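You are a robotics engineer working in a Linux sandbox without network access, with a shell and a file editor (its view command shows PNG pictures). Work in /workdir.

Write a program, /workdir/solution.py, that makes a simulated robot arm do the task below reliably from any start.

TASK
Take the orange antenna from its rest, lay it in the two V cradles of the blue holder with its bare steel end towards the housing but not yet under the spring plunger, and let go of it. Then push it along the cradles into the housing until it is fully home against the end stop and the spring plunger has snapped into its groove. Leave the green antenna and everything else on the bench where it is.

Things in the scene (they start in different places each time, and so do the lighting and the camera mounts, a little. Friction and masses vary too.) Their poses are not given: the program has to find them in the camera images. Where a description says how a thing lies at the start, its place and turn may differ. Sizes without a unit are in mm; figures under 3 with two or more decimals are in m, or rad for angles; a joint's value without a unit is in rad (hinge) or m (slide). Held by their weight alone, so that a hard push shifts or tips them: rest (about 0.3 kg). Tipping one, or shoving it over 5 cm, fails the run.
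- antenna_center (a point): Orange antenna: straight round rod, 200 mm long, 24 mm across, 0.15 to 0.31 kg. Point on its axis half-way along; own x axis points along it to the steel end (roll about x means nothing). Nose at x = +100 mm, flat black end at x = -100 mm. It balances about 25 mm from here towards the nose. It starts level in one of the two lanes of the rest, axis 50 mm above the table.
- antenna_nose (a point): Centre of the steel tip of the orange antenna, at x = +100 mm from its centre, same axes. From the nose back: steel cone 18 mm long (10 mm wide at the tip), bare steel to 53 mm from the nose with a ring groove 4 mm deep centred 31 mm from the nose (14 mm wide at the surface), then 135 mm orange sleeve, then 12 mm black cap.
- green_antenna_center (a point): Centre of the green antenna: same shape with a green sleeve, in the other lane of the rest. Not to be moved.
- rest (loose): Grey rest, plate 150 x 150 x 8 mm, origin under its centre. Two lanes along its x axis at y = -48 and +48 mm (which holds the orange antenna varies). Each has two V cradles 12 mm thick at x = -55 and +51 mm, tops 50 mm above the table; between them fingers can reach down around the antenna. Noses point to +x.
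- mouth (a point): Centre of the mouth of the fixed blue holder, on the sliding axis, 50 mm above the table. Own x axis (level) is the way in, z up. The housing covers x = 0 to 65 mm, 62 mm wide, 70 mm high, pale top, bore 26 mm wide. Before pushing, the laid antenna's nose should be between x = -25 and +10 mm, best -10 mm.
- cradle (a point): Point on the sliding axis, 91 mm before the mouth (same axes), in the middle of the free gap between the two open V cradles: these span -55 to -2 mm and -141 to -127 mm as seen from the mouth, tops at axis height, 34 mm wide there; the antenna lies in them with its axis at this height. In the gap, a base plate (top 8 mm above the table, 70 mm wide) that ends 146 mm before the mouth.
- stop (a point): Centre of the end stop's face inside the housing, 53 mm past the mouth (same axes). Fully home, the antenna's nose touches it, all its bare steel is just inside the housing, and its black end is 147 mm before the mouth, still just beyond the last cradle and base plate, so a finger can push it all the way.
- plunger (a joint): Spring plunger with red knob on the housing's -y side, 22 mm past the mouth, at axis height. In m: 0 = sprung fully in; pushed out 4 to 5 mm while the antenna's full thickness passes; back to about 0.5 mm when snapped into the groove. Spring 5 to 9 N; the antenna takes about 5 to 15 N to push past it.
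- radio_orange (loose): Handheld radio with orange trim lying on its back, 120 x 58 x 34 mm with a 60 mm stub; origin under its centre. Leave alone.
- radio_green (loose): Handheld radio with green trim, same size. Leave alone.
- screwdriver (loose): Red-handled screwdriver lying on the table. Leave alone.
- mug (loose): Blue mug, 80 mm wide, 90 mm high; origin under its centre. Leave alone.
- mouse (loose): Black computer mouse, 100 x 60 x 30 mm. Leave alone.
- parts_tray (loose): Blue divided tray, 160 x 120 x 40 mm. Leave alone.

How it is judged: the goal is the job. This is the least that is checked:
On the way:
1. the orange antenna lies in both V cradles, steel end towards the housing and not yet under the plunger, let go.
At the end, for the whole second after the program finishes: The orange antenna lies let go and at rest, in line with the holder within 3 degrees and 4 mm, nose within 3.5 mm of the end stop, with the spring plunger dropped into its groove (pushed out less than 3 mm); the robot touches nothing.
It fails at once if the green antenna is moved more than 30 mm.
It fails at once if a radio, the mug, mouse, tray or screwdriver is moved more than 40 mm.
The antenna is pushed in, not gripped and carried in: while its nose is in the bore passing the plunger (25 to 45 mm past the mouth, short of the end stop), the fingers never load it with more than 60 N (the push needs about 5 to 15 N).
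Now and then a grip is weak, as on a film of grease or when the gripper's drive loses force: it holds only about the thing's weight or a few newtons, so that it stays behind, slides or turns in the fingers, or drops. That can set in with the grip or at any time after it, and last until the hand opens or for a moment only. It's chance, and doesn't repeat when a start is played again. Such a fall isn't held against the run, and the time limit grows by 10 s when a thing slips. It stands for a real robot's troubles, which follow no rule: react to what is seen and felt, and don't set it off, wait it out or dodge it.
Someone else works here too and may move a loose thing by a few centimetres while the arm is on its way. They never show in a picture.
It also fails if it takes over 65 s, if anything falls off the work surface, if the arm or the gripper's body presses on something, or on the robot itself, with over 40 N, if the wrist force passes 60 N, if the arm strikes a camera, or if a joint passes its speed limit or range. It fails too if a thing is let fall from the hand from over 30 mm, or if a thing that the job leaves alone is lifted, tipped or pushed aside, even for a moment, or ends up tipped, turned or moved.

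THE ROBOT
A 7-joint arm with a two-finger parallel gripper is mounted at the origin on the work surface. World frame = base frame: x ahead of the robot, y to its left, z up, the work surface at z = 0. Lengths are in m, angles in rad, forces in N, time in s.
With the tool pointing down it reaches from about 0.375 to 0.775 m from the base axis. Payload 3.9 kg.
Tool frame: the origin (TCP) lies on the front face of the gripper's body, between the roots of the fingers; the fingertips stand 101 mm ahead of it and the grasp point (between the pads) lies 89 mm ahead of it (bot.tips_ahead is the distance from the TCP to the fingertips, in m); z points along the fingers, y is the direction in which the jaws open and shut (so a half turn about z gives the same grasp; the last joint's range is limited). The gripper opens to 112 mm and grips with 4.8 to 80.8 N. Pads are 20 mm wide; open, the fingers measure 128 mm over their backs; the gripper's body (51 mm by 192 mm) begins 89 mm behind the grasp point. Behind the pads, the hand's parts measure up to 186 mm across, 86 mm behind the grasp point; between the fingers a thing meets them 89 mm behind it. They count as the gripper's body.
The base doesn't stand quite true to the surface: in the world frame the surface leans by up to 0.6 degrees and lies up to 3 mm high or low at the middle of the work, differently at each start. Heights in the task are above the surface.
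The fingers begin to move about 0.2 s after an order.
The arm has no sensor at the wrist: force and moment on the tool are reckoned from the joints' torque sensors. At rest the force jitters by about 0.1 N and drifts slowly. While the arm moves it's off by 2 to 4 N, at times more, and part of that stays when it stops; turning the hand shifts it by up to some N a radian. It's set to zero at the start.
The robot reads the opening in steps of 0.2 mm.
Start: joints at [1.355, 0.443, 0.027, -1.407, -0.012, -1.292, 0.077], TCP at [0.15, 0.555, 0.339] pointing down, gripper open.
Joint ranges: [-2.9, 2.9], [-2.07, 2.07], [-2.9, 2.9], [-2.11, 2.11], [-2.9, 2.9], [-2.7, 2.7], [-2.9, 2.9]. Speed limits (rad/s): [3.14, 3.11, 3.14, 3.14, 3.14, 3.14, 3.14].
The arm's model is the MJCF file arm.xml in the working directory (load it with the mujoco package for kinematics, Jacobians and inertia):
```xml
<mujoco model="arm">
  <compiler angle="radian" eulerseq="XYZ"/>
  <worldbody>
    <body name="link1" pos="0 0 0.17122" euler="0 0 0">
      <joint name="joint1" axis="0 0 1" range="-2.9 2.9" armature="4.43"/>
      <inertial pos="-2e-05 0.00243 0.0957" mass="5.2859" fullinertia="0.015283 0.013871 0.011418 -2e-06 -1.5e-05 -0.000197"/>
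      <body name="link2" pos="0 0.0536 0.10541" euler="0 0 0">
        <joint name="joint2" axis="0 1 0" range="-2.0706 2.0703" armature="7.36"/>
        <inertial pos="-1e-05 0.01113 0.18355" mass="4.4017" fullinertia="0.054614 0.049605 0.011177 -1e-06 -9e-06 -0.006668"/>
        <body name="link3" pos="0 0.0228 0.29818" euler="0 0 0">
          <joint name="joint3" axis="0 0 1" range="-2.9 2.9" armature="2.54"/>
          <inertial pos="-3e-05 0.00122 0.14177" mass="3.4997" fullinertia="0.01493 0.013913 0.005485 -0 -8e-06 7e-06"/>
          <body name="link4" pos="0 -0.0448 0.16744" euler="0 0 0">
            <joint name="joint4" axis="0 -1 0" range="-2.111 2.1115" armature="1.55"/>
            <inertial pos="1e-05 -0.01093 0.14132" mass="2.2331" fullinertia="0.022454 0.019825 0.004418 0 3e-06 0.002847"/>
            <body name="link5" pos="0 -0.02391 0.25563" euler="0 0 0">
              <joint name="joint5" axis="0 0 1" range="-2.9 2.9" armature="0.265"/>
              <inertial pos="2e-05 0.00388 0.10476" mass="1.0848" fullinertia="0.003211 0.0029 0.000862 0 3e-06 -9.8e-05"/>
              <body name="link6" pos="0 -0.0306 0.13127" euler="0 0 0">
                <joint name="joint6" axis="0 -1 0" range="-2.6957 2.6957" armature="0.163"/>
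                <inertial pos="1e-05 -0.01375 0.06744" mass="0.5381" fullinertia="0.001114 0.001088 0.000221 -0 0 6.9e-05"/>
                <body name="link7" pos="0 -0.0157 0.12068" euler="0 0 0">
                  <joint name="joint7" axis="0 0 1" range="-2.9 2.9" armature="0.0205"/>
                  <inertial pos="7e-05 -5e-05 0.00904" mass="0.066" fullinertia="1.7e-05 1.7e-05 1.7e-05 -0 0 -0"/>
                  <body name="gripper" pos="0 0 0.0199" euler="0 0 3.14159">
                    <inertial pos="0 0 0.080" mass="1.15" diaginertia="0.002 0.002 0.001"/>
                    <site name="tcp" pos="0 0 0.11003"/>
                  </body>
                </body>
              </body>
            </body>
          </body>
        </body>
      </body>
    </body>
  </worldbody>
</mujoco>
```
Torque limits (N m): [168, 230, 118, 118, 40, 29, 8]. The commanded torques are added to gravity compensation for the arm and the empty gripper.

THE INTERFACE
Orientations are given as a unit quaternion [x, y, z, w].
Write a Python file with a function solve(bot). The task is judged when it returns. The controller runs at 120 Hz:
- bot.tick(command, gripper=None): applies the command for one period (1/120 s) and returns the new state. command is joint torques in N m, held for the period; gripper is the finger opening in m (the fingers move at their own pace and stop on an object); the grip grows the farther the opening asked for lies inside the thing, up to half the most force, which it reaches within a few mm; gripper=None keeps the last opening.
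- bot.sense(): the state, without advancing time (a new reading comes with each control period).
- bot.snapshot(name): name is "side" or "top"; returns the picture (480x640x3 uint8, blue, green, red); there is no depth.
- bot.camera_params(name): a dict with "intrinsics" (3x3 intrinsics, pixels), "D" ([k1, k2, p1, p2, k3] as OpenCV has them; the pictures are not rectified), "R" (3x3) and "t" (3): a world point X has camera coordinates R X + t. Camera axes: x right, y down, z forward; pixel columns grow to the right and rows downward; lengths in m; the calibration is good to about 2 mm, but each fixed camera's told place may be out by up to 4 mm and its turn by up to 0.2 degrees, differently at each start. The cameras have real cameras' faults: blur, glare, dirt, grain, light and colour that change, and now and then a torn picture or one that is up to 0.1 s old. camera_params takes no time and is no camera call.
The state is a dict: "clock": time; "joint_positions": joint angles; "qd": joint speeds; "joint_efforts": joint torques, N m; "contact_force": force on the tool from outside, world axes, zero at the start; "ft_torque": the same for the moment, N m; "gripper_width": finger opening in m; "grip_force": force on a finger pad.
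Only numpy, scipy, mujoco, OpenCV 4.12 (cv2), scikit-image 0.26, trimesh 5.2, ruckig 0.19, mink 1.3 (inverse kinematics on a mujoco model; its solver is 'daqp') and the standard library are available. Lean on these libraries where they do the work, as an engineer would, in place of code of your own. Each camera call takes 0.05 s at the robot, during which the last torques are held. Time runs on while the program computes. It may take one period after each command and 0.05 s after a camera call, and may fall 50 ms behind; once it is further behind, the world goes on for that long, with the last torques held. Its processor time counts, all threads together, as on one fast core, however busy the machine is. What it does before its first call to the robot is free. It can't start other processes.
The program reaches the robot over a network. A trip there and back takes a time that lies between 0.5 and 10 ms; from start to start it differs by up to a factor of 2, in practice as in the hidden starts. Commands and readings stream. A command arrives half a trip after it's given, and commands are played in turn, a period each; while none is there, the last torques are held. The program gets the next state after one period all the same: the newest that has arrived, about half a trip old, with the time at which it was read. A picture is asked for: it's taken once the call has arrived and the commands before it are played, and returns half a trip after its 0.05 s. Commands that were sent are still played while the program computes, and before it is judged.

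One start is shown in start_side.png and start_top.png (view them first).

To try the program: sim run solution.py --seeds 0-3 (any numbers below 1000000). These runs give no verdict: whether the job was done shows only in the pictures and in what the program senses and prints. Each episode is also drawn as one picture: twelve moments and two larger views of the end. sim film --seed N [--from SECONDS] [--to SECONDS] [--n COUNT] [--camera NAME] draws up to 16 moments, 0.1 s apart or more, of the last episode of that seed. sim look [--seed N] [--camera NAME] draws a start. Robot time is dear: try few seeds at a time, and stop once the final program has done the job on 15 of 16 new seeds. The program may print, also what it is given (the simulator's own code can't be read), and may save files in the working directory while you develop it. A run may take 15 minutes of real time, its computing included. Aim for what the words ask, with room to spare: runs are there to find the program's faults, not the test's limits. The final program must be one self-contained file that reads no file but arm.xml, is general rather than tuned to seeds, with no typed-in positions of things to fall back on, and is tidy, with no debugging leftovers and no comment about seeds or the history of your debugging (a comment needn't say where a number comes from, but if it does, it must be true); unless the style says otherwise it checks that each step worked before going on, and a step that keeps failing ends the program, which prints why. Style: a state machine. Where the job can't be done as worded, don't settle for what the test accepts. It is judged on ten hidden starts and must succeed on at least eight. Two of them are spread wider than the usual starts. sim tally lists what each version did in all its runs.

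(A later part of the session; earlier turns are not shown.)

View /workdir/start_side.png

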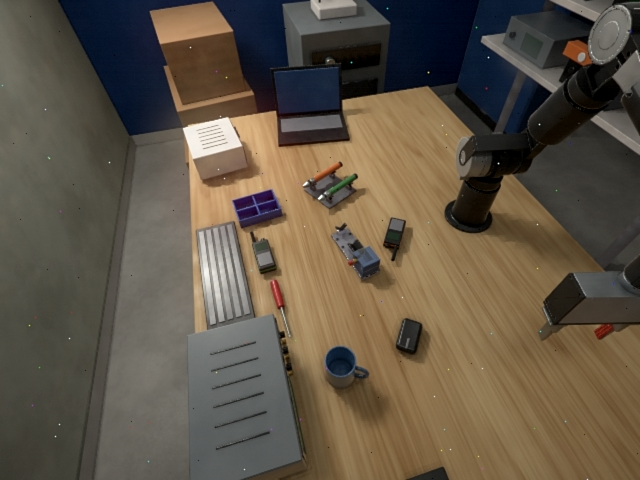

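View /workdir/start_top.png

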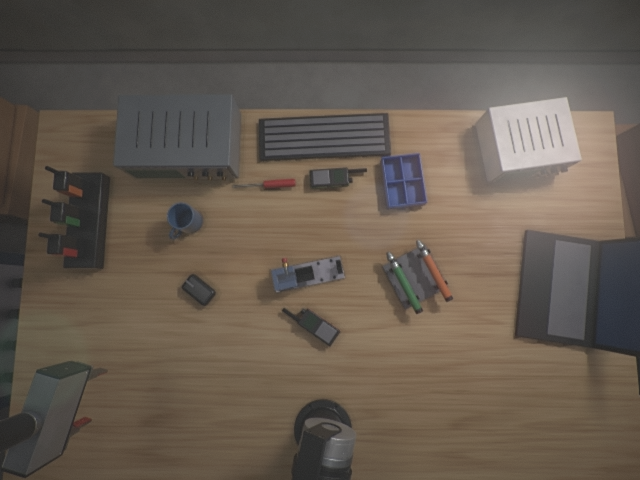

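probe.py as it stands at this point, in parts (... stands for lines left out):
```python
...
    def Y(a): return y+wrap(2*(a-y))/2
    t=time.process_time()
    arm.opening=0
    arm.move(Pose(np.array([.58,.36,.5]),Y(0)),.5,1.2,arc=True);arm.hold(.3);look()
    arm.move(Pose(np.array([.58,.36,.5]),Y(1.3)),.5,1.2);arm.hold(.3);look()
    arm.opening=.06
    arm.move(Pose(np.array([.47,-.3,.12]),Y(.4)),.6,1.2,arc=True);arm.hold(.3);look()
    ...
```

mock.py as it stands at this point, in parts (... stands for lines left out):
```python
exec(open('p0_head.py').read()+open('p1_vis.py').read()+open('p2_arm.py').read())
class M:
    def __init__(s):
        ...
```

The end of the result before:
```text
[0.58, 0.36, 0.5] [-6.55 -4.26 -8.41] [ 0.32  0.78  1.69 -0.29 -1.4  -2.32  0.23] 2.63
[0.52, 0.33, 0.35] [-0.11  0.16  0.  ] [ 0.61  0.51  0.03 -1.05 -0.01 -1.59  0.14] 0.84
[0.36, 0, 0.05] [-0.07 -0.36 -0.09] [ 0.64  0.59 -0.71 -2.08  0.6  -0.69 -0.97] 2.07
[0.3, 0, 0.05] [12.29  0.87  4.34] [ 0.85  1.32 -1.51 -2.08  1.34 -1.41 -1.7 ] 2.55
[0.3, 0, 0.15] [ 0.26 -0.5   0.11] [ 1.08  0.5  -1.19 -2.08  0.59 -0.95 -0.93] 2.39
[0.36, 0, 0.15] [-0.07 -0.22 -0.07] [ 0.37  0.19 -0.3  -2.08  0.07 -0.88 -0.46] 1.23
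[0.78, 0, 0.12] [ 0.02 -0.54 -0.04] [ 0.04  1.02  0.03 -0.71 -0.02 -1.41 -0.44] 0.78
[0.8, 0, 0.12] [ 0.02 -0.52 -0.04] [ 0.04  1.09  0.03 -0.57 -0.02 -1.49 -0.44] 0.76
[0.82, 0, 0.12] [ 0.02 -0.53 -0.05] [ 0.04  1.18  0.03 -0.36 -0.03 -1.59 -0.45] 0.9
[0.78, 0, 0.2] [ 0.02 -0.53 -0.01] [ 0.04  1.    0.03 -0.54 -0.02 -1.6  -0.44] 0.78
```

```bash
cd /workdir; sed -i 's/\[.58,.36,.5\]/[.55,.33,.38]/' probe.py; sim run probe.py --seeds 2 && python pl.py
```

View /workdir/pics/a.png

View /workdir/pics/b.png

```text
seed 2: ran (12.08 s, 0.4 s of it while the program computed)
  peaks (forces smoothed over 0.04 s; joint_speed as a share of its limit): {'wrist_N': 1.66, 'joint_speed': 0.65}
  printed:
    Pose(p=array([0.15032971, 0.55465423, 0.2496341 ]), yaw=np.float64(1.306103797103774), pitch=np.float64(-0.0013678222494135962)) 0.02819109427557133
    0.0015528704331210191
seed 2 drawn, picture: /workdir/pics/film_26_2.png
1 run
```

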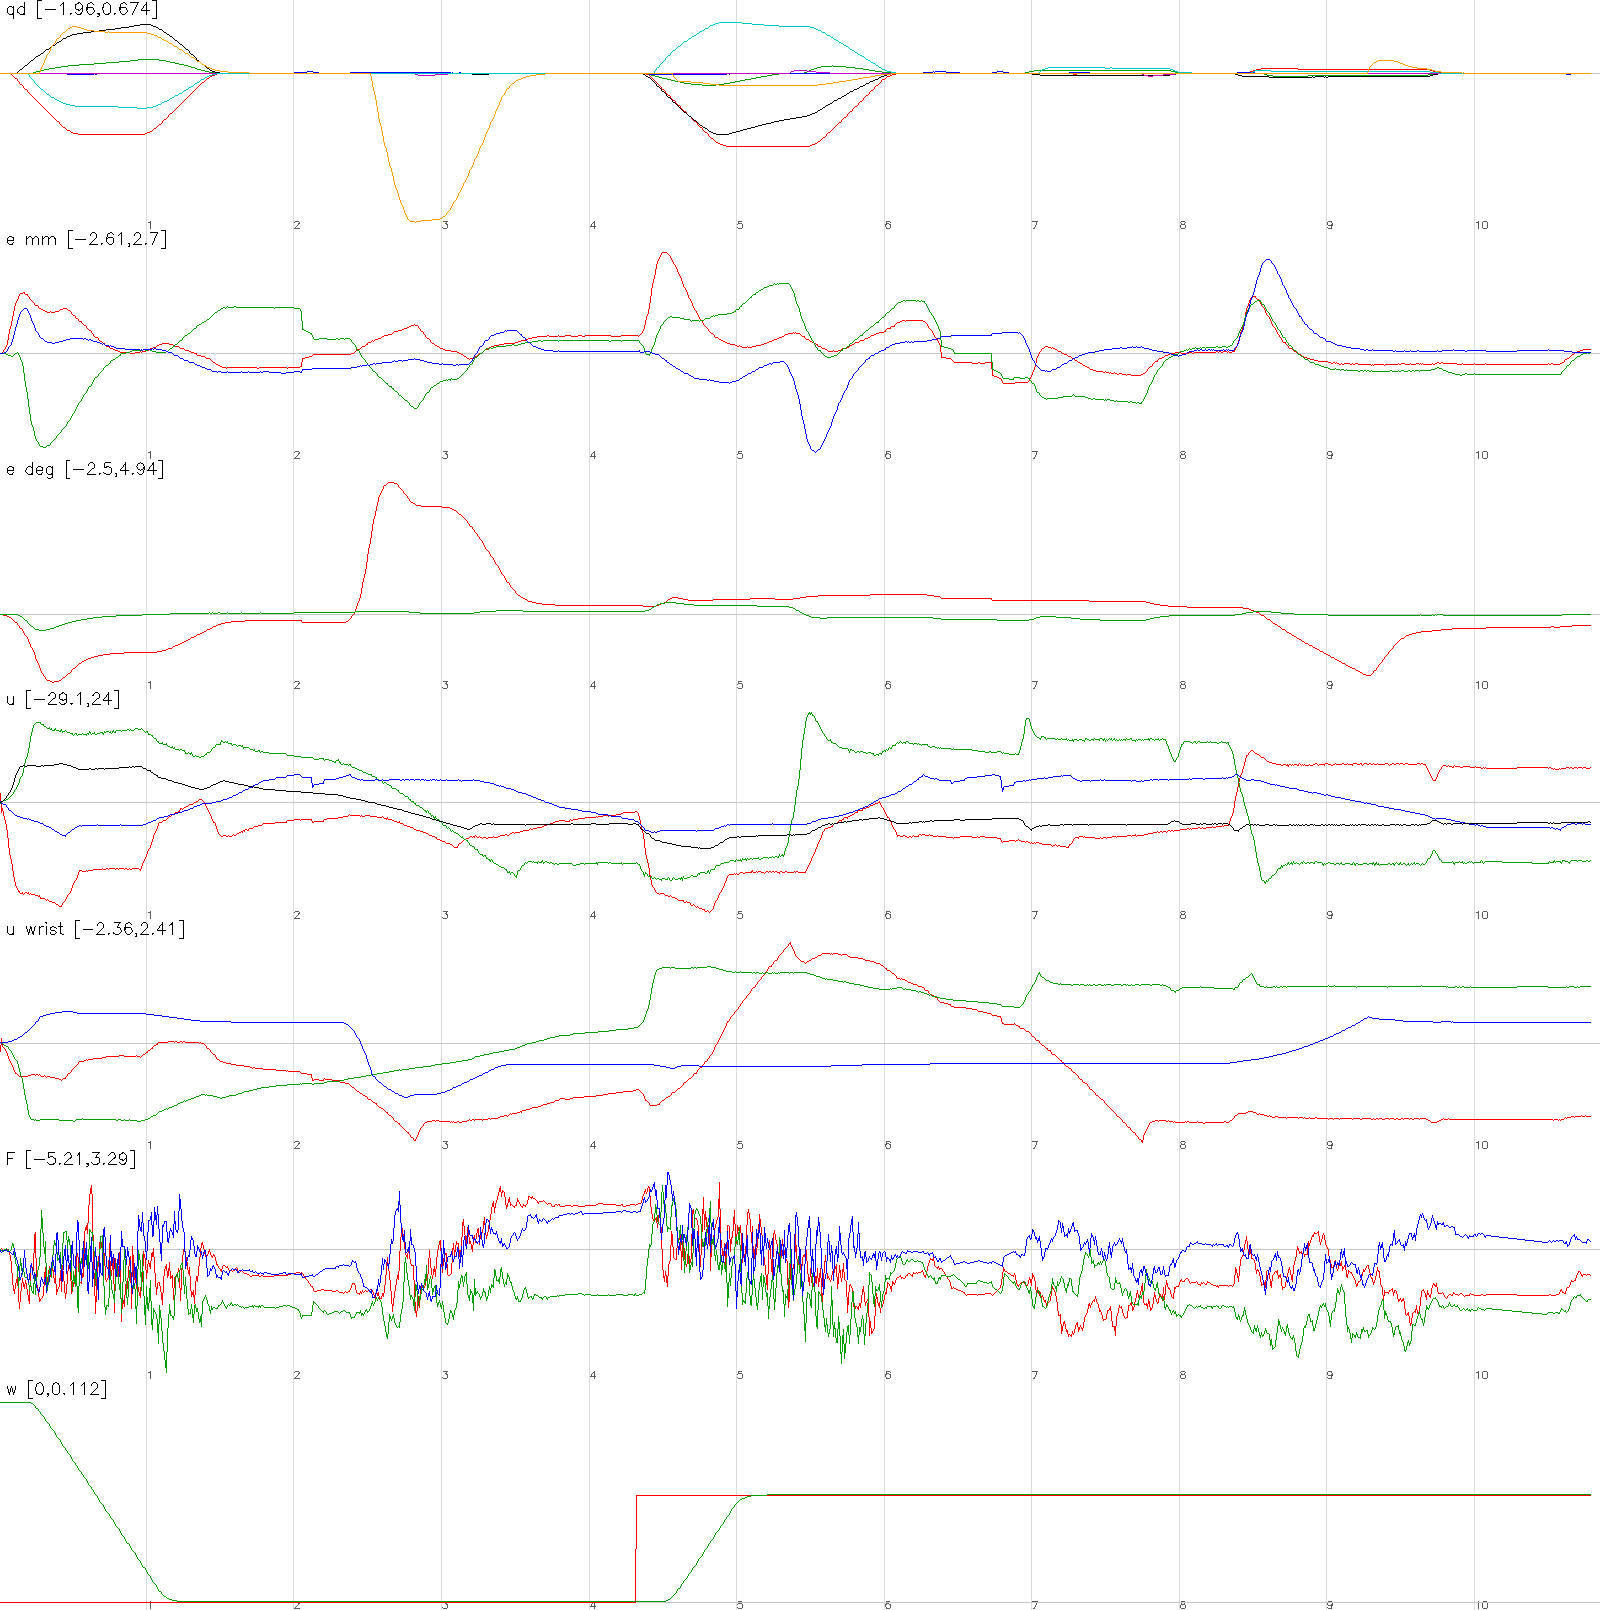

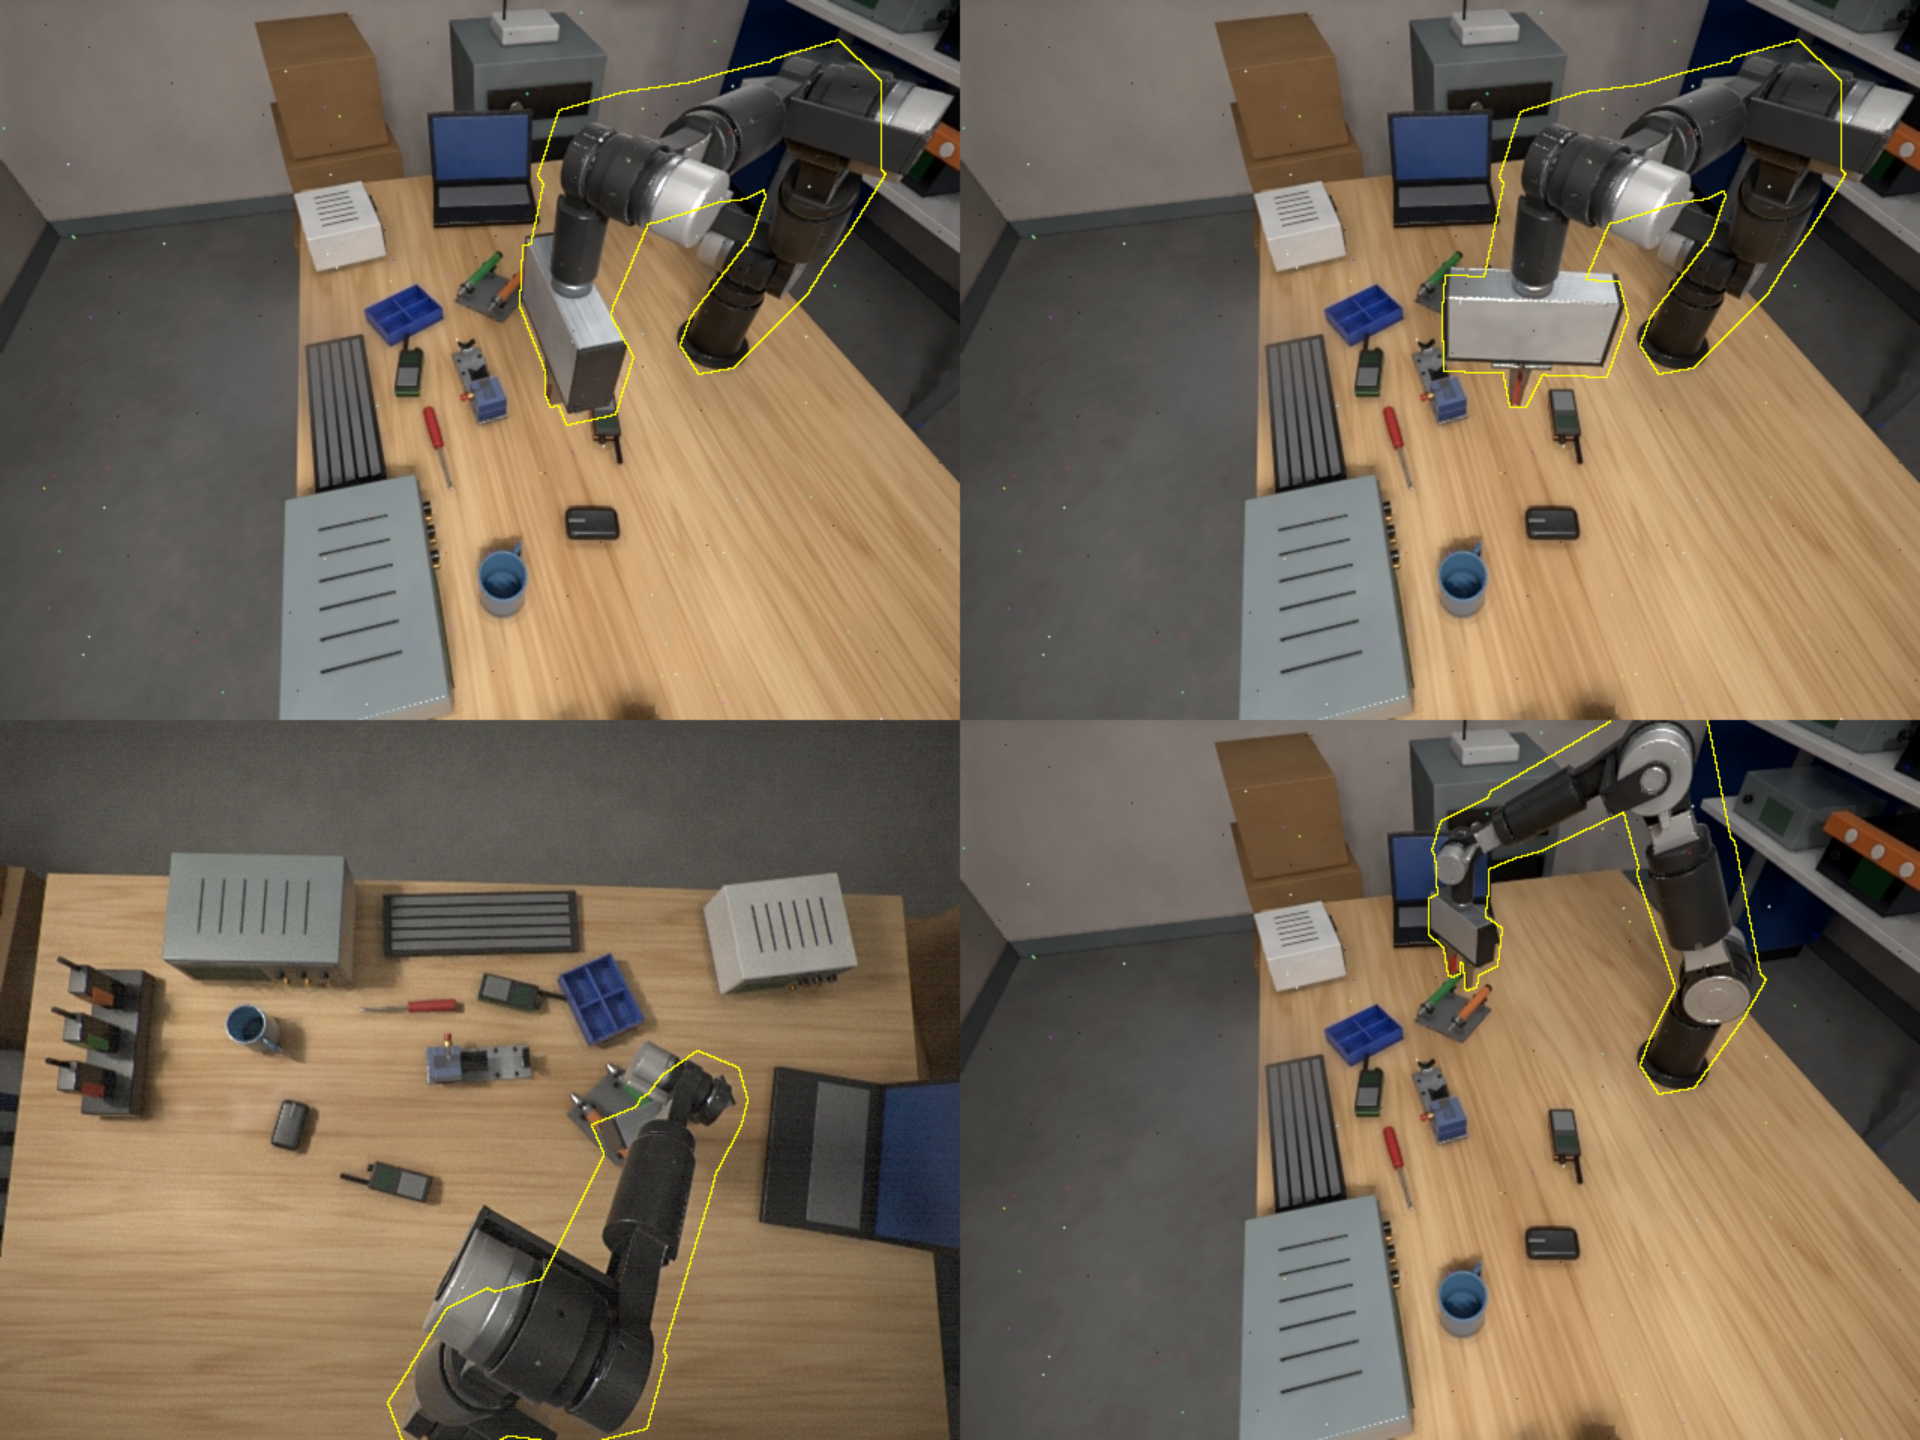

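```bash
cd /workdir; python - <<'E'
import pickle,numpy as np,mujoco
L,S=pickle.load(open('data/probe.pkl','rb'));G=lambda k:np.array([l[k] for l in L])
qd=G('qd');u=G('u');a=np.gradient(qd,axis=0)*120
for j in range(7):
    m=(abs(qd[:,j])>.01)&(abs(np.convolve(a[:,j],np.ones(9)/9,'same'))<.3)
    if m.sum()>5:print(j,m.sum(),np.linalg.lstsq(np.c_[np.sign(qd[m,j]),qd[m,j]],u[m,j],rcond=None)[0])
s=open('p2_arm.py').read()
s=s.replace("# of the joint servo, rad/s\n","""# of the joint servo, rad/s
DRY_FRICTION = np.array([7.0, 12.0, 4.5, 4.5, 1.4, 1.1, 0.38])  # N m, most of what the joints show
VISCOUS_FRICTION = np.array([8.0, 8.0, 4.0, 4.0, 0.5, 0.5, 0.3])
""")
s=s.replace("""        self.ik.integrate_inplace""","""        torque += DRY_FRICTION * np.tanh(speed / 0.006 + error / 0.004) + VISCOUS_FRICTION * speed
        self.ik.integrate_inplace""")
s=s.replace("computed torque with an integrator against friction and payload","computed torque with an integrator and friction feed-forward")
s=s.replace("""        jaw = self.width""","""        for name, length, size in (("link4", 0.14, 1.3), ("link6", 0.09, 0.9)):
            body = self.data.body(name)
            motor_end = body.xpos + length * body.xmat.reshape(3, 3)[:, 1]
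            links.append(np.vstack([body.xpos + size * ball, motor_end + size * ball]))
        jaw = self.width""")
s=s.replace("(1.5, 1.4, 1.3, 1.2, 1.1, 1.0, 0.9)","(1.5, 1.4, 1.3, 1.0, 0.9, 0.8, 0.7)").replace("(jaw + 28)","(jaw + 16)")
s=s.replace("""    def move(self""",'''    def park(self):
        """Take the torques off; joint friction then holds the arm while pictures are taken and read."""
        self.integral[:] = 0
        self.state = self.bot.tick(np.zeros(7), self.opening)
        self.update_model()

    def jaws(self, opening):
        """Order an opening and wait until the fingers stand."""
        self.opening = opening
        self.hold(0.25)
        for _ in range(15):
            before = self.width
            self.hold(0.1)
            if abs(self.width - before) < 0.5 * MM:
                break

    def resisted(self, direction, limit):
        """A test for move(): has the force against this direction of travel grown by limit?"""
        before = self.force
        return lambda: (before - self.force) @ direction > limit

    def move(self''')
open('p2_arm.py','w').write(s)

s=open('p1_vis.py').read()
s=s.replace("that it explains, in the better picture","that it explains")
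s=s.replace("""    quality = 0.0
    for blur""","    for blur")
s=s.replace("H, g, quality = np.diag(weight), weight * (x - mean), 0.0","H, g, explained, seen = np.diag(weight), weight * (x - mean), 0.0, 1e-6")
s=s.replace("quality = max(quality, 1 - (r @ r + 1e-6) / (np.sum(patch.target ** 2) + 1e-6))","""explained += patch.seen_share * (1 - (r @ r + 1e-6) / (np.sum(patch.target ** 2) + 1e-6))
                seen += patch.seen_share""")
s=s.replace("reshape(-1, 2), quality)","reshape(-1, 2), explained / seen)")
s=s.replace("shift_sigma, prior=None):","shift_sigma=0.25):").replace("""how far x, y, z, yaw and pitch may be from the prior (by default the start),""","how far x, y, z, yaw and pitch may be from the start,")
s=s.replace("(prior or start).vector","start.vector").replace("x = np.r_[start.vector, mean[5:]]","x = mean.copy()")
s+='''
def end_contrast(cameras, pose):
    """How much brighter the supposed steel end is than the supposed black cap (log ratio)."""
    ratios = []
    for camera in cameras:
        uv = camera.project(pose.world(box((-96, -94, -92, 51, 54, 57), (-5, 0, 5), (9,))))
        uv = uv.astype(np.float32).reshape(2, -1, 2)
        if cv2.remap(camera.clear, uv, None, cv2.INTER_NEAREST).all():
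            cap, steel = cv2.remap(camera.image, uv, None, cv2.INTER_LINEAR)[..., 0].mean(1) + 5
            ratios.append(np.log(steel / cap))
    return np.mean(ratios) if ratios else 0.0


def find_antenna(cameras, shape, heights):
    """Search the whole work area for an antenna whose axis lies near one of the heights."""
    fits = []
    for height in heights:
        _, rough = search(cameras, shape, WORK_CENTRE + height * UP, WORK_REACH, ALL_YAWS)
        end_for_end = Pose(rough.world([2 * SLEEVE_MIDDLE, 0, 0]), rough.yaw + np.pi)
        fits += [fit(cameras, shape, start, [0.03, 0.03, 0.02, 0.2, 0.3]) for start in (rough, end_for_end)]
    return max(fits, key=lambda f: f.quality + 0.1 * end_contrast(cameras, f.pose))

'''
s=s.replace("OPPONENT =","""WORK_CENTRE, WORK_REACH = np.array([0.5, 0.0, 0.0]), 0.55  # the part of the bench that is searched
ALL_YAWS = np.radians(np.arange(-180, 180, 10))
GOOD_FIT = 0.42
OPPONENT =""",1)
open('p1_vis.py','w').write(s)
s=open('p0_head.py').read()
s=s.replace("AXIS_HEIGHT =","SLEEVE_MIDDLE = -20.5 * MM  # from the antenna's centre\nAXIS_HEIGHT =")
open('p0_head.py','w').write(s)
E
cat > p3_job.py <<'E'

# -------------------------------------------------------------------------------- job

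GRIP_X = 23 * MM           # from the antenna's centre: by its balance point, clear of the rest's cradle
GRIP_OPENING = 52 * MM
CARRY_HEIGHT = 102 * MM    # of the grasp point: antenna and fingertips clear the housing
TRAVEL_HEIGHT = 150 * MM   # fingertips clear every loose thing
NOSE_WINDOW = (-25 * MM, 10 * MM)  # where the laid antenna's nose has to be, from the mouth
ROOM = 10 * MM             # clearance aimed for
REACH = (0.35, 0.81)
MAX_TRIES = 4


class Failed(Exception):
    """A step did not work; the job goes on from the state given, or ends if there is none."""

    def __init__(self, why, resume=None):
        super().__init__(why)
        self.resume = resume


class Job:
    """Each state is a method that does its step, checks it and returns the next state.

    survey > approach > grasp > lift > carry > lay > check_laid > enter > push > verify,
    and relocate to pick up the thread wherever the antenna has ended up after a mishap.
    Poses of things are kept as the cameras see them; self.bias turns them into arm coordinates.
    """

    def __init__(self, bot):
        self.bot = bot
        self.arm = Arm(bot)
        self.cameras = [Camera(bot, name) for name in ("top", "side")]
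        self.out_of_view = self.arm.goal
        self.holder = self.antenna = self.green = None
        self.lane = 0.0         # side of the green antenna on which the rest's other lane lies
        self.held = None        # the hand's pose when the antenna in it was last seen
        self.was_laid = False
        self.bias = np.zeros(3)
        self.bias_cov = (3 * MM) ** 2 * np.eye(3)

    def run(self):
        state, failures = self.survey, Counter()
        while state:
            try:
                state = state()
            except Failed as failure:
                name = state.__name__
                failures[name] += 1
                print(f"{self.arm.state['clock']:.1f} s, {name}: {failure}")
                if not failure.resume or failures[name] >= MAX_TRIES:
                    print(f"Giving up at step '{name}': {failure}")
                    break
                state = failure.resume
        self.arm.hold(0.1)
        self.arm.park()

    # Seeing.

    def look(self):
        self.arm.hold(0.15)
        self.arm.park()
        frames = [[self.bot.snapshot(camera.name) for camera in self.cameras] for _ in range(3)]
        solids = self.arm.solids()
        for camera, own in zip(self.cameras, zip(*frames)):
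            camera.load(own, solids)

    def track(self, shape, last):
        """Find a lying antenna again, even if it has been moved by some centimetres; None if not seen."""
        sigma = [0.02, 0.02, 0.7 * MM, 0.2, 0.01]
        _, rough = search(self.cameras, shape, last.p, 0.09, last.yaw + np.radians(np.arange(-30, 31, 6)))
        starts = (last, Pose(rough.p, rough.yaw, last.pitch))
        best = max((fit(self.cameras, shape, start, sigma) for start in starts), key=lambda f: f.quality)
        return best.pose if best.quality > GOOD_FIT else None

    def carried(self, hand, turn=0.0):
        """Where the antenna is with the hand at this pose, if it has turned so far between the pads."""
        pivot = Pose(hand.p, hand.yaw, hand.pitch + turn)
        facing = np.sign(np.cos(self.antenna.yaw - self.held.yaw))
        return Pose(pivot.world(self.held.local(self.antenna.p)), self.antenna.yaw + hand.yaw - self.held.yaw,
                    self.antenna.pitch + facing * (pivot.pitch - self.held.pitch))

    def see_in_hand(self):
        """Measure how the antenna sits in the fingers, and from that how far the cameras are out."""
        self.look()
        self.require_held()
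        hand = self.arm.hand.moved(-self.bias)
        best = fit(self.cameras, ORANGE, self.carried(hand), [6 * MM, 6 * MM, 3 * MM, 0.03, 0.15])
        if best.quality < GOOD_FIT + 0.1:
            turned = [fit(self.cameras, ORANGE, self.carried(hand, turn), [0.01, 0.01, 0.01, 0.03, 0.2])
                      for turn in (-1.2, -0.85, -0.55, -0.25, 0.25, 0.55, 0.85, 1.2)]
            best = max([best, *turned], key=lambda f: f.quality)
        if best.quality < GOOD_FIT:
            print("The antenna is felt in the hand but not seen clearly; going by its last known place.")
            self.antenna, self.held = self.carried(hand), hand
            return
        self.antenna = best.pose
        across = self.antenna.R[:, 1]
        gain = self.bias_cov @ across / (across @ self.bias_cov @ across + MM ** 2)
        self.bias = self.bias + gain * self.antenna.local(hand.p)[1]
        self.bias_cov += MM ** 2 * np.eye(3) - np.outer(gain, across @ self.bias_cov)
        self.held = self.arm.hand.moved(-self.bias)

    def nose_x(self):
        return self.holder.local(self.antenna.world([HALF_LENGTH, 0, 0]))[0]

    def in_cradles(self):
        ends = self.holder.local(self.antenna.world(box((-60, 60), (0,), (0,))))
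        return (ends[1, 0] > ends[0, 0] and np.all(np.abs(ends[:, 1:]) < [4 * MM, 7 * MM])
                and NOSE_WINDOW[0] < self.nose_x() < STOP_X + ROOM)

    # Planning.

    def room(self, pose, low, high):
        """Clearance between a box, given in a pose's frame, and the green antenna and the rest's cradles."""
        xs = np.arange(-96, 98, 2)
        cradles = box((-58, -52, 48, 54), np.r_[-20:21:5, np.r_[-20:21:5] + 96 * self.lane], (-5,))
        centres = pose.local(self.green.world(np.vstack([box(xs, (0,), (0,)), cradles])))
        radii = np.r_[np.interp(xs, (78, 96), (12, 6)), np.full(len(cradles), 6)] * MM
        return np.min(np.linalg.norm(centres - np.clip(centres, low, high), axis=1) - radii)

    def plan_entry(self, nose_x):
        """Where the closed fingers go down behind the black end: (clearance, pose, their half depth)."""
        options = []
        for turned, gap, aside, tips in product((0, 1), (10, 7, 5, 4), (0, -7, 7), (-4, 4)):
            half = np.roll([PAD_HALF_WIDTH, FINGER_THICKNESS + 0.5 * MM], turned)
            place = [nose_x - 2 * HALF_LENGTH - gap * MM - half[0], aside * MM, tips * MM + TIPS_AHEAD]
            pose = Pose(self.holder.world(place), self.holder.yaw)
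            room = min(gap * MM, self.room(pose, [*-half, -TIPS_AHEAD], [*half, 1]))
            pose.yaw += turned * np.pi / 2
            awkward = turned + (aside != 0) + (tips > 0)
            options.append((room - 0.5 * MM * awkward, pose, half[0]))
        return max(options, key=lambda option: option[0])

    def plan_lay(self):
        """Nose x for lowering and for letting go: further in where the rest crowds the black end."""
        def lowering_room(x):
            tail = x - 2 * HALF_LENGTH
            return min(-x, self.room(self.holder, [tail, -RADIUS, -RADIUS], [x, RADIUS, 1]))

        lower_at = max(np.arange(-10, -5) * MM, key=lowering_room)
        leave_at = max(np.linspace(lower_at, 6 * MM, 4), key=lambda x: min(self.plan_entry(x)[0], 7 * MM))
        return lower_at, leave_at

    def wrist_choice(self, pose, period):
        """The same pose turned by whole periods so that the last joint stands nearest its middle."""
        turns = round(self.arm.wrist_angle(pose) / period)
        return Pose(pose.p, pose.yaw + turns * period, pose.pitch * np.cos(turns * period))

    def grasp_pose(self):
        """Of the two equal grasps, the one that keeps the last joint in range here and at the holder."""
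        def strain(pose):
            laid = Pose(self.holder.p, pose.yaw + self.holder.yaw - self.antenna.yaw)
            return max(abs(wrap(self.arm.wrist_angle(p))) for p in (pose, laid))

        pitch = np.clip(self.antenna.pitch, -0.6, 0.6) if abs(self.antenna.pitch) > 0.06 else 0.0
        point = self.antenna.world([GRIP_X, 0, 0]) + self.bias
        both = (Pose(point, self.antenna.yaw, pitch), Pose(point, self.antenna.yaw + np.pi, -pitch))
        return self.wrist_choice(min(both, key=strain), 2 * np.pi)

    def lay_pose(self, nose_x):
        """The hand's pose that puts the antenna, as it sits in the fingers, level in the cradles."""
        facing = np.sign(np.cos(self.antenna.yaw - self.held.yaw))
        pitch = self.held.pitch - facing * self.antenna.pitch
        pitch = np.clip(pitch, -0.6, 0.6) if abs(pitch) > 0.06 else 0.0
        along, _, above = self.antenna.local(self.held.p)
        margin = PAD_HALF_WIDTH + 4 * MM
        x = min(nose_x - HALF_LENGTH + along, GAP_X[1] - margin)
        pose = Pose(self.holder.world([x, 0, above]) + self.bias, self.holder.yaw + np.arccos(facing), pitch)
        return self.wrist_choice(pose, 2 * np.pi)

    # Moving.

    def lost_grip(self):
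        return self.arm.width < 2 * RADIUS - 5 * MM

    def require_held(self):
        if self.lost_grip():
            raise Failed("the antenna has slipped out of the fingers", self.relocate)

    def travel(self, target, speed, until=None):
        if not REACH[0] < np.hypot(*target.p[:2]) < REACH[1]:
            raise Failed(f"the place {np.round(target.p, 2)} is out of reach")
        self.arm.move(target, speed, accel=2.5 * speed, until=until, arc=True)

    def rise(self, height):
        if self.arm.goal.p[2] < height:
            self.arm.move(self.arm.goal.at_height(height), 0.2)

    def withdraw(self):
        self.rise(TRAVEL_HEIGHT)
        self.travel(self.out_of_view, 0.5)

    # States.

    def survey(self):
        for camera in self.cameras:
            camera.shift = np.zeros(2)
        self.look()
        _, rough = search(self.cameras, HOLDER, WORK_CENTRE + AXIS_HEIGHT * UP, WORK_REACH, ALL_YAWS)
        holder = fit(self.cameras, HOLDER, rough, [0.03, 0.03, 2 * MM, 0.2, 0.002], shift_sigma=1.1)
        if holder.quality < GOOD_FIT:
            raise Failed("the holder was not found", self.survey)
        for camera, shift in zip(self.cameras, holder.shifts):
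            camera.shift = shift
        orange, green = (find_antenna(self.cameras, shape, [AXIS_HEIGHT]) for shape in (ORANGE, GREEN))
        if min(orange.quality, green.quality) < GOOD_FIT or abs(wrap(orange.pose.yaw - green.pose.yaw)) > 0.2:
            raise Failed("the two antennas were not found side by side", self.survey)
        self.holder, self.antenna, self.green = Pose(holder.pose.p, holder.pose.yaw), orange.pose, green.pose
        self.lane = np.sign(self.green.local(self.antenna.p)[1])
        return self.approach

    def relocate(self):
        self.arm.jaws(max(self.arm.width, 36 * MM))
        self.withdraw()
        self.look()
        found = find_antenna(self.cameras, ORANGE, [RADIUS, 35 * MM, 58 * MM])
        if found.quality < GOOD_FIT:
            raise Failed("the orange antenna was not found", self.relocate)
        self.antenna = found.pose
        self.green = self.track(GREEN, self.green) or self.green
        if not self.in_cradles():
            self.was_laid = False
            return self.approach
        if self.nose_x() > 2 * NOSE_WINDOW[1] and not self.was_laid:
            print("The antenna came to lie further in than it should; pushing it home from there.")
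        return self.enter

    def approach(self):
        """Hover over the antenna until a fresh look finds it where the hand expects it."""
        self.arm.opening = GRIP_OPENING
        for _ in range(4):
            target = self.grasp_pose()
            hover = max(CARRY_HEIGHT, target.p[2] + 45 * MM)
            if np.linalg.norm((target.p - self.arm.goal.p)[:2]) > 0.1:
                self.travel(target.at_height(TRAVEL_HEIGHT), 0.5)
            self.travel(target.at_height(hover), 0.3)
            self.look()
            seen = self.track(ORANGE, self.antenna)
            if not seen:
                raise Failed("the antenna is no longer where it was", self.relocate)
            moved = np.linalg.norm(seen.p - self.antenna.p) + HALF_LENGTH * abs(wrap(seen.yaw - self.antenna.yaw))
            self.antenna = seen
            if moved < 6 * MM:
                return self.grasp
            print(f"The antenna has been moved by {moved / MM:.0f} mm; following it.")
        raise Failed("the antenna does not lie still", self.relocate)

    def grasp(self):
        arm, target = self.arm, self.grasp_pose()
        hover = target.at_height(arm.goal.p[2])
        arm.move(hover, 0.1)
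        if arm.move(target.moved(-2 * MM * UP), 0.05, until=arm.resisted(-UP, 7)):
            if arm.hand.p[2] > target.p[2] + 7 * MM:
                arm.move(hover, 0.1)
                raise Failed("the fingers met something on the way down", self.relocate)
            arm.move(arm.goal.at_height(arm.hand.p[2] + 1.5 * MM), 0.05)
        arm.jaws(0.0)
        if abs(arm.width - 2 * RADIUS) > 3 * MM:
            raise Failed(f"the fingers closed to {arm.width / MM:.0f} mm, not on the antenna", self.relocate)
        if arm.state["grip_force"] < 15:
            arm.jaws(GRIP_OPENING)
            arm.move(hover, 0.2)
            raise Failed("the grip is weak", self.approach)
        self.held = arm.hand.moved(-self.bias)
        return self.lift

    def lift(self):
        height = max(CARRY_HEIGHT + HALF_LENGTH * abs(np.sin(self.antenna.pitch)), self.arm.goal.p[2] + 0.03)
        self.arm.move(self.arm.goal.at_height(height), 0.1, accel=0.4, until=self.lost_grip)
        self.require_held()
        self.see_in_hand()
        return self.carry

    def carry(self):
        droop = HALF_LENGTH * abs(np.sin(self.antenna.pitch)) + self.held.p[2] - self.antenna.p[2]
        height = CARRY_HEIGHT + (droop if droop > ROOM else 0.0)
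        self.rise(height)
        self.travel(self.lay_pose(-ROOM).at_height(height), 0.3, until=self.lost_grip)
        self.require_held()
        self.see_in_hand()
        self.green = self.track(GREEN, self.green) or self.green
        return self.lay

    def lay(self):
        arm, way_in = self.arm, self.holder.R[:, 0]
        lower_at, leave_at = self.plan_lay()
        target = self.lay_pose(lower_at)
        arm.move(target.at_height(arm.goal.p[2]), 0.15)
        arm.hold(0.1)
        touched = arm.resisted(-UP, 7)

        def landed():
            return touched() or self.lost_grip()

        down = (arm.move(target.moved(8 * MM * UP), 0.05, until=landed)
                or arm.move(target.moved(-10 * MM * UP), 0.012, until=landed))
        self.require_held()
        height = arm.hand.p[2] - target.p[2]
        if height > 16 * MM:
            self.rise(CARRY_HEIGHT)
            raise Failed(f"the antenna landed {height / MM:.0f} mm too high", self.carry)
        if down:
            arm.move(arm.goal.at_height(arm.hand.p[2] + 0.3 * MM), 0.03)
        if leave_at > lower_at:
            arm.move(arm.goal.moved((leave_at - lower_at) * way_in), 0.02, until=arm.resisted(way_in, 12))
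        arm.jaws(40 * MM)
        self.antenna = Pose(self.holder.world([leave_at - HALF_LENGTH, 0, 0]), self.holder.yaw)
        self.rise(CARRY_HEIGHT)
        return self.check_laid

    def check_laid(self):
        self.look()
        seen = fit(self.cameras, ORANGE, self.antenna, [0.01, 0.01, 2 * MM, 0.1, 0.03])
        self.antenna = seen.pose
        if seen.quality < GOOD_FIT or not self.in_cradles():
            raise Failed("the antenna is not seen lying in both cradles", self.relocate)
        self.was_laid = True
        print(f"Laid and let go with the nose at {self.nose_x() / MM:+.0f} mm from the mouth.")
        return self.enter

    def enter(self):
        """Bring the closed fingers down behind the black end."""
        arm = self.arm
        _, entry, self.finger_depth = self.plan_entry(self.nose_x())
        entry = self.wrist_choice(entry.moved(self.bias), np.pi)
        arm.opening = 0.0
        if np.linalg.norm((entry.p - arm.goal.p)[:2]) > 0.2:
            self.travel(entry.at_height(TRAVEL_HEIGHT), 0.5)
        self.travel(entry.at_height(CARRY_HEIGHT), 0.35)
        arm.jaws(0.0)
        if arm.move(entry, 0.04, until=arm.resisted(-UP, 6)):
            self.rise(CARRY_HEIGHT)
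            raise Failed("the fingers met something behind the antenna", self.relocate)
        return self.push

    def push(self):
        """Push past the plunger, then slowly on until the end stop is felt."""
        arm, way_in = self.arm, self.holder.R[:, 0]

        def to_go(hand):
            return STOP_X - 2 * HALF_LENGTH - self.finger_depth - self.holder.local(hand.p - self.bias)[0]

        arm.hold(0.15)
        home = arm.goal.moved(to_go(arm.goal) * way_in)
        jammed, at_stop = arm.resisted(way_in, 30), arm.resisted(way_in, 22)
        stopped = (arm.move(home.moved(-8 * MM * way_in), 0.025, until=jammed)
                   or arm.move(home.moved(ROOM * way_in), 0.008, until=at_stop))
        short = to_go(arm.hand)
        arm.move(arm.goal.moved(-ROOM * way_in), 0.05)
        self.rise(TRAVEL_HEIGHT)
        if not stopped or short > 8 * MM:
            raise Failed(f"the end stop was not felt ({short / MM:+.0f} mm to go)", self.relocate)
        print(f"End stop felt {abs(short) / MM:.1f} mm from where it was expected.")
        return self.verify

    def verify(self):
        self.withdraw()
        self.look()
        home = Pose(self.holder.world([STOP_X - HALF_LENGTH, 0, 0]), self.holder.yaw)
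        overhead = self.cameras[:1]  # from the side the housing hides the end of the sleeve
        seen = fit(overhead, ORANGE, home, [0.01, 0.01, 0.1 * MM, 0.1, 0.001])
        self.antenna = seen.pose
        short = STOP_X - self.nose_x()
        if seen.quality < GOOD_FIT or not self.in_cradles() or short > 3 * MM:
            raise Failed(f"the antenna is not seen fully home ({short / MM:+.1f} mm to go)", self.relocate)
        print(f"Done: the nose is seen {abs(short) / MM:.1f} mm from the end stop.")
        return None


def solve(bot):
    Job(bot).run()
E
sed -i 's/from collections import deque/from collections import Counter, deque/' p0_head.py
cat > dbg.py <<'E'

import pickle,os
_fit=fit
def solve(bot):
    global fit
    L=[];S=[];F=[];T=[]
    key=int(abs(bot.camera_params('top')['t'][0])*1e9)%1000000
    class W:
        def __getattr__(s,n): return getattr(bot,n)
        def tick(s,u,g):
            if 'HOOK' in globals(): g=HOOK(job,T,g)
            st=bot.tick(u,g);a=job.arm;L.append(dict(st,u=u,g=g,goal=a.goal.vector,hand=a.hand.vector));return st
    job=Job(W())
    def fit(c,sh,*a,**k):
        f=_fit(c,sh,*a,**k);F.append((len(S)-1,'H' if sh is HOLDER else 'O' if sh is ORANGE else 'G',f.pose.vector,f.quality));return f
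    lk=job.look
    def look():
        lk();S.append((T[-1][0],job.arm.state['clock'],[(c.image,c.clear) for c in job.cameras]))
    job.look=look
    G=[]
    for n in 'survey relocate approach grasp lift carry lay check_laid enter push verify'.split():
        def mk(n,f):
            def w():
                T.append((n,job.arm.state['clock']))
                if job.green and not G: G.append(job.green)
                return f()
            w.__name__=n;return w
        setattr(job,n,mk(n,getattr(job,n)))
    print('KEY',key)
    try:
        job.run()
        g=job.track(GREEN,job.green)
        print('bias',(job.bias*1e3).round(1),'green moved',(G[0].local(g.p)*1e3).round(1),round(np.degrees(wrap(g.yaw-G[0].yaw)),1))
        print(' '.join(f"{s[0][:5]}:{max([f[3] for f in F if f[0]==i and f[1]=='O']+[0]):.2f}" for i,s in enumerate(S)))
    finally:
        pickle.dump(dict(L=L,S=S,F=F,T=T,shift=[c.shift for c in job.cameras],top=bot.camera_params('top'),side=bot.camera_params('side')),open(f'data/r{key}.pkl','wb'))
E
cat > go.sh <<'E'
cat p0_head.py p1_vis.py p2_arm.py p3_job.py > solution.py; cat solution.py dbg.py $2 > dev.py
sim run dev.py --seeds $1 > out.txt; awk '/^seed [0-9]+:/{s=$2+0} /KEY/{system("mv data/r"$2".pkl data/run"s".pkl")}' out.txt; grep -v -e KEY -e printed: out.txt | sed 's/peaks (.*limit)://'
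E
cat > show.py <<'E'
import sys;from tv import *;from pl import plot
d=pickle.load(open(f'data/run{sys.argv[1]}.pkl','rb'));L=d['L'];G=lambda k:np.array([l[k] for l in L]);print(d['T'])
e=G('goal')[:-2]-G('hand')[2:];e=np.r_[e,e[-2:]];e[:,3]=wrap(e[:,3])
plot(G('clock'),[('z',G('hand')[:,2]),('e mm',e[:,:3]*1e3),('e deg',e[:,3:]*57.3),('F',G('contact_force')),('w,grip',np.c_[G('grip_force'),1e3*G('gripper_width')])],'pics/a.png')
cs=[Camera(B(d),n) for n in('top','side')];R=[]
for i,(n,t,ims) in enumerate(d['S']):
    fs=[f for f in d['F'] if f[0]==i and f[1]=='O']
    if not fs: continue
    f=max(fs,key=lambda f:f[3]);col=[]
    for c,(im,cl),s in zip(cs,ims,d['shift']):
        im=im.copy();im[cv2.morphologyEx(cl,cv2.MORPH_GRADIENT,np.ones((2,2)))>0]=(255,0,255);c.image=im;c.shift=s;col.append(over(c,ORANGE,Pose.of(f[2]),3,50))
    col=np.vstack(col);cv2.putText(col,f'{n} {t:.1f} q{f[3]:.2f}',(3,15),0,.55,(255,255,255),2);R.append(col)
while len(R)%6:R.append(R[0]*0)
cv2.imwrite('pics/b.png',np.vstack([np.hstack(R[i:i+6]) for i in range(0,len(R),6)]))
E
bash go.sh 0-2; python show.py 2
```

View /workdir/pics/a.png

View /workdir/pics/b.png

```text
0 255 [9.66781845 9.59610801]
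1 409 [15.60103663 17.18884857]
2 142 [ 6.22800666 33.43298893]
3 333 [5.77243429 5.53592209]
4 63 [1.89141898 0.9003336 ]
5 370 [1.35374903 0.68174898]
6 238 [0.50046708 0.37255329]
seed 0: ran (30.41 s, 6.33 s of it while the program computed)
   {'wrist_N': 4.59, 'joint_speed': 0.3}
    15.8 s, lay: the antenna landed 21 mm too high
    20.3 s, lay: the antenna landed 48 mm too high
    24.4 s, lay: the antenna landed 44 mm too high
    28.9 s, lay: the antenna landed 46 mm too high
    Giving up at step 'lay': the antenna landed 46 mm too high
    bias [ 0.3 -0.9  0. ] green moved [-0.9  1.7  0.3] 0.5
    surve:0.67 appro:0.62 lift:0.60 carry:0.51 carry:0.45 carry:0.58 carry:0.57
seed 1: ran (33.14 s, 6.13 s of it while the program computed)
   {'wrist_N': 21.57, 'joint_speed': 0.47}
    The antenna is felt in the hand but not seen clearly; going by its last known place.
    Laid and let go with the nose at -8 mm from the mouth.
    End stop felt 2.9 mm from where it was expected.
    Done: the nose is seen 3.0 mm from the end stop.
    bias [3.1 0.8 0. ] green moved [2.  5.7 0. ] 1.6
    surve:0.71 appro:0.54 lift:0.29 carry:0.51 check:0.49 verif:0.75
seed 2: ran (31.85 s, 4.86 s of it while the program computed)
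   {'wrist_N': 21.67, 'joint_speed': 0.42}
    The antenna is felt in the hand but not seen clearly; going by its last known place.
    Laid and let go with the nose at -10 mm from the mouth.
    End stop felt 0.8 mm from where it was expected.
    Done: the nose is seen 1.1 mm from the end stop.
    bias [-2.3 -0.2  0. ] green moved [-0.1 -1.4  0. ] 0.0
    surve:0.72 appro:0.63 lift:0.32 carry:0.51 check:0.54 verif:0.68
seed 0 drawn, picture: /workdir/pics/film_29_0.png
seed 1 drawn, picture: /workdir/pics/film_29_1.png
seed 2 drawn, picture: /workdir/pics/film_29_2.png
3 run
[('survey', 0.0), ('approach', 0.1583), ('grasp', 6.4083), ('lift', 8.9583), ('carry', 10.0583), ('lay', 12.2583), ('check_laid', 17.2333), ('enter', 17.3917), ('push', 22.1417), ('verify', 27.525)]
```

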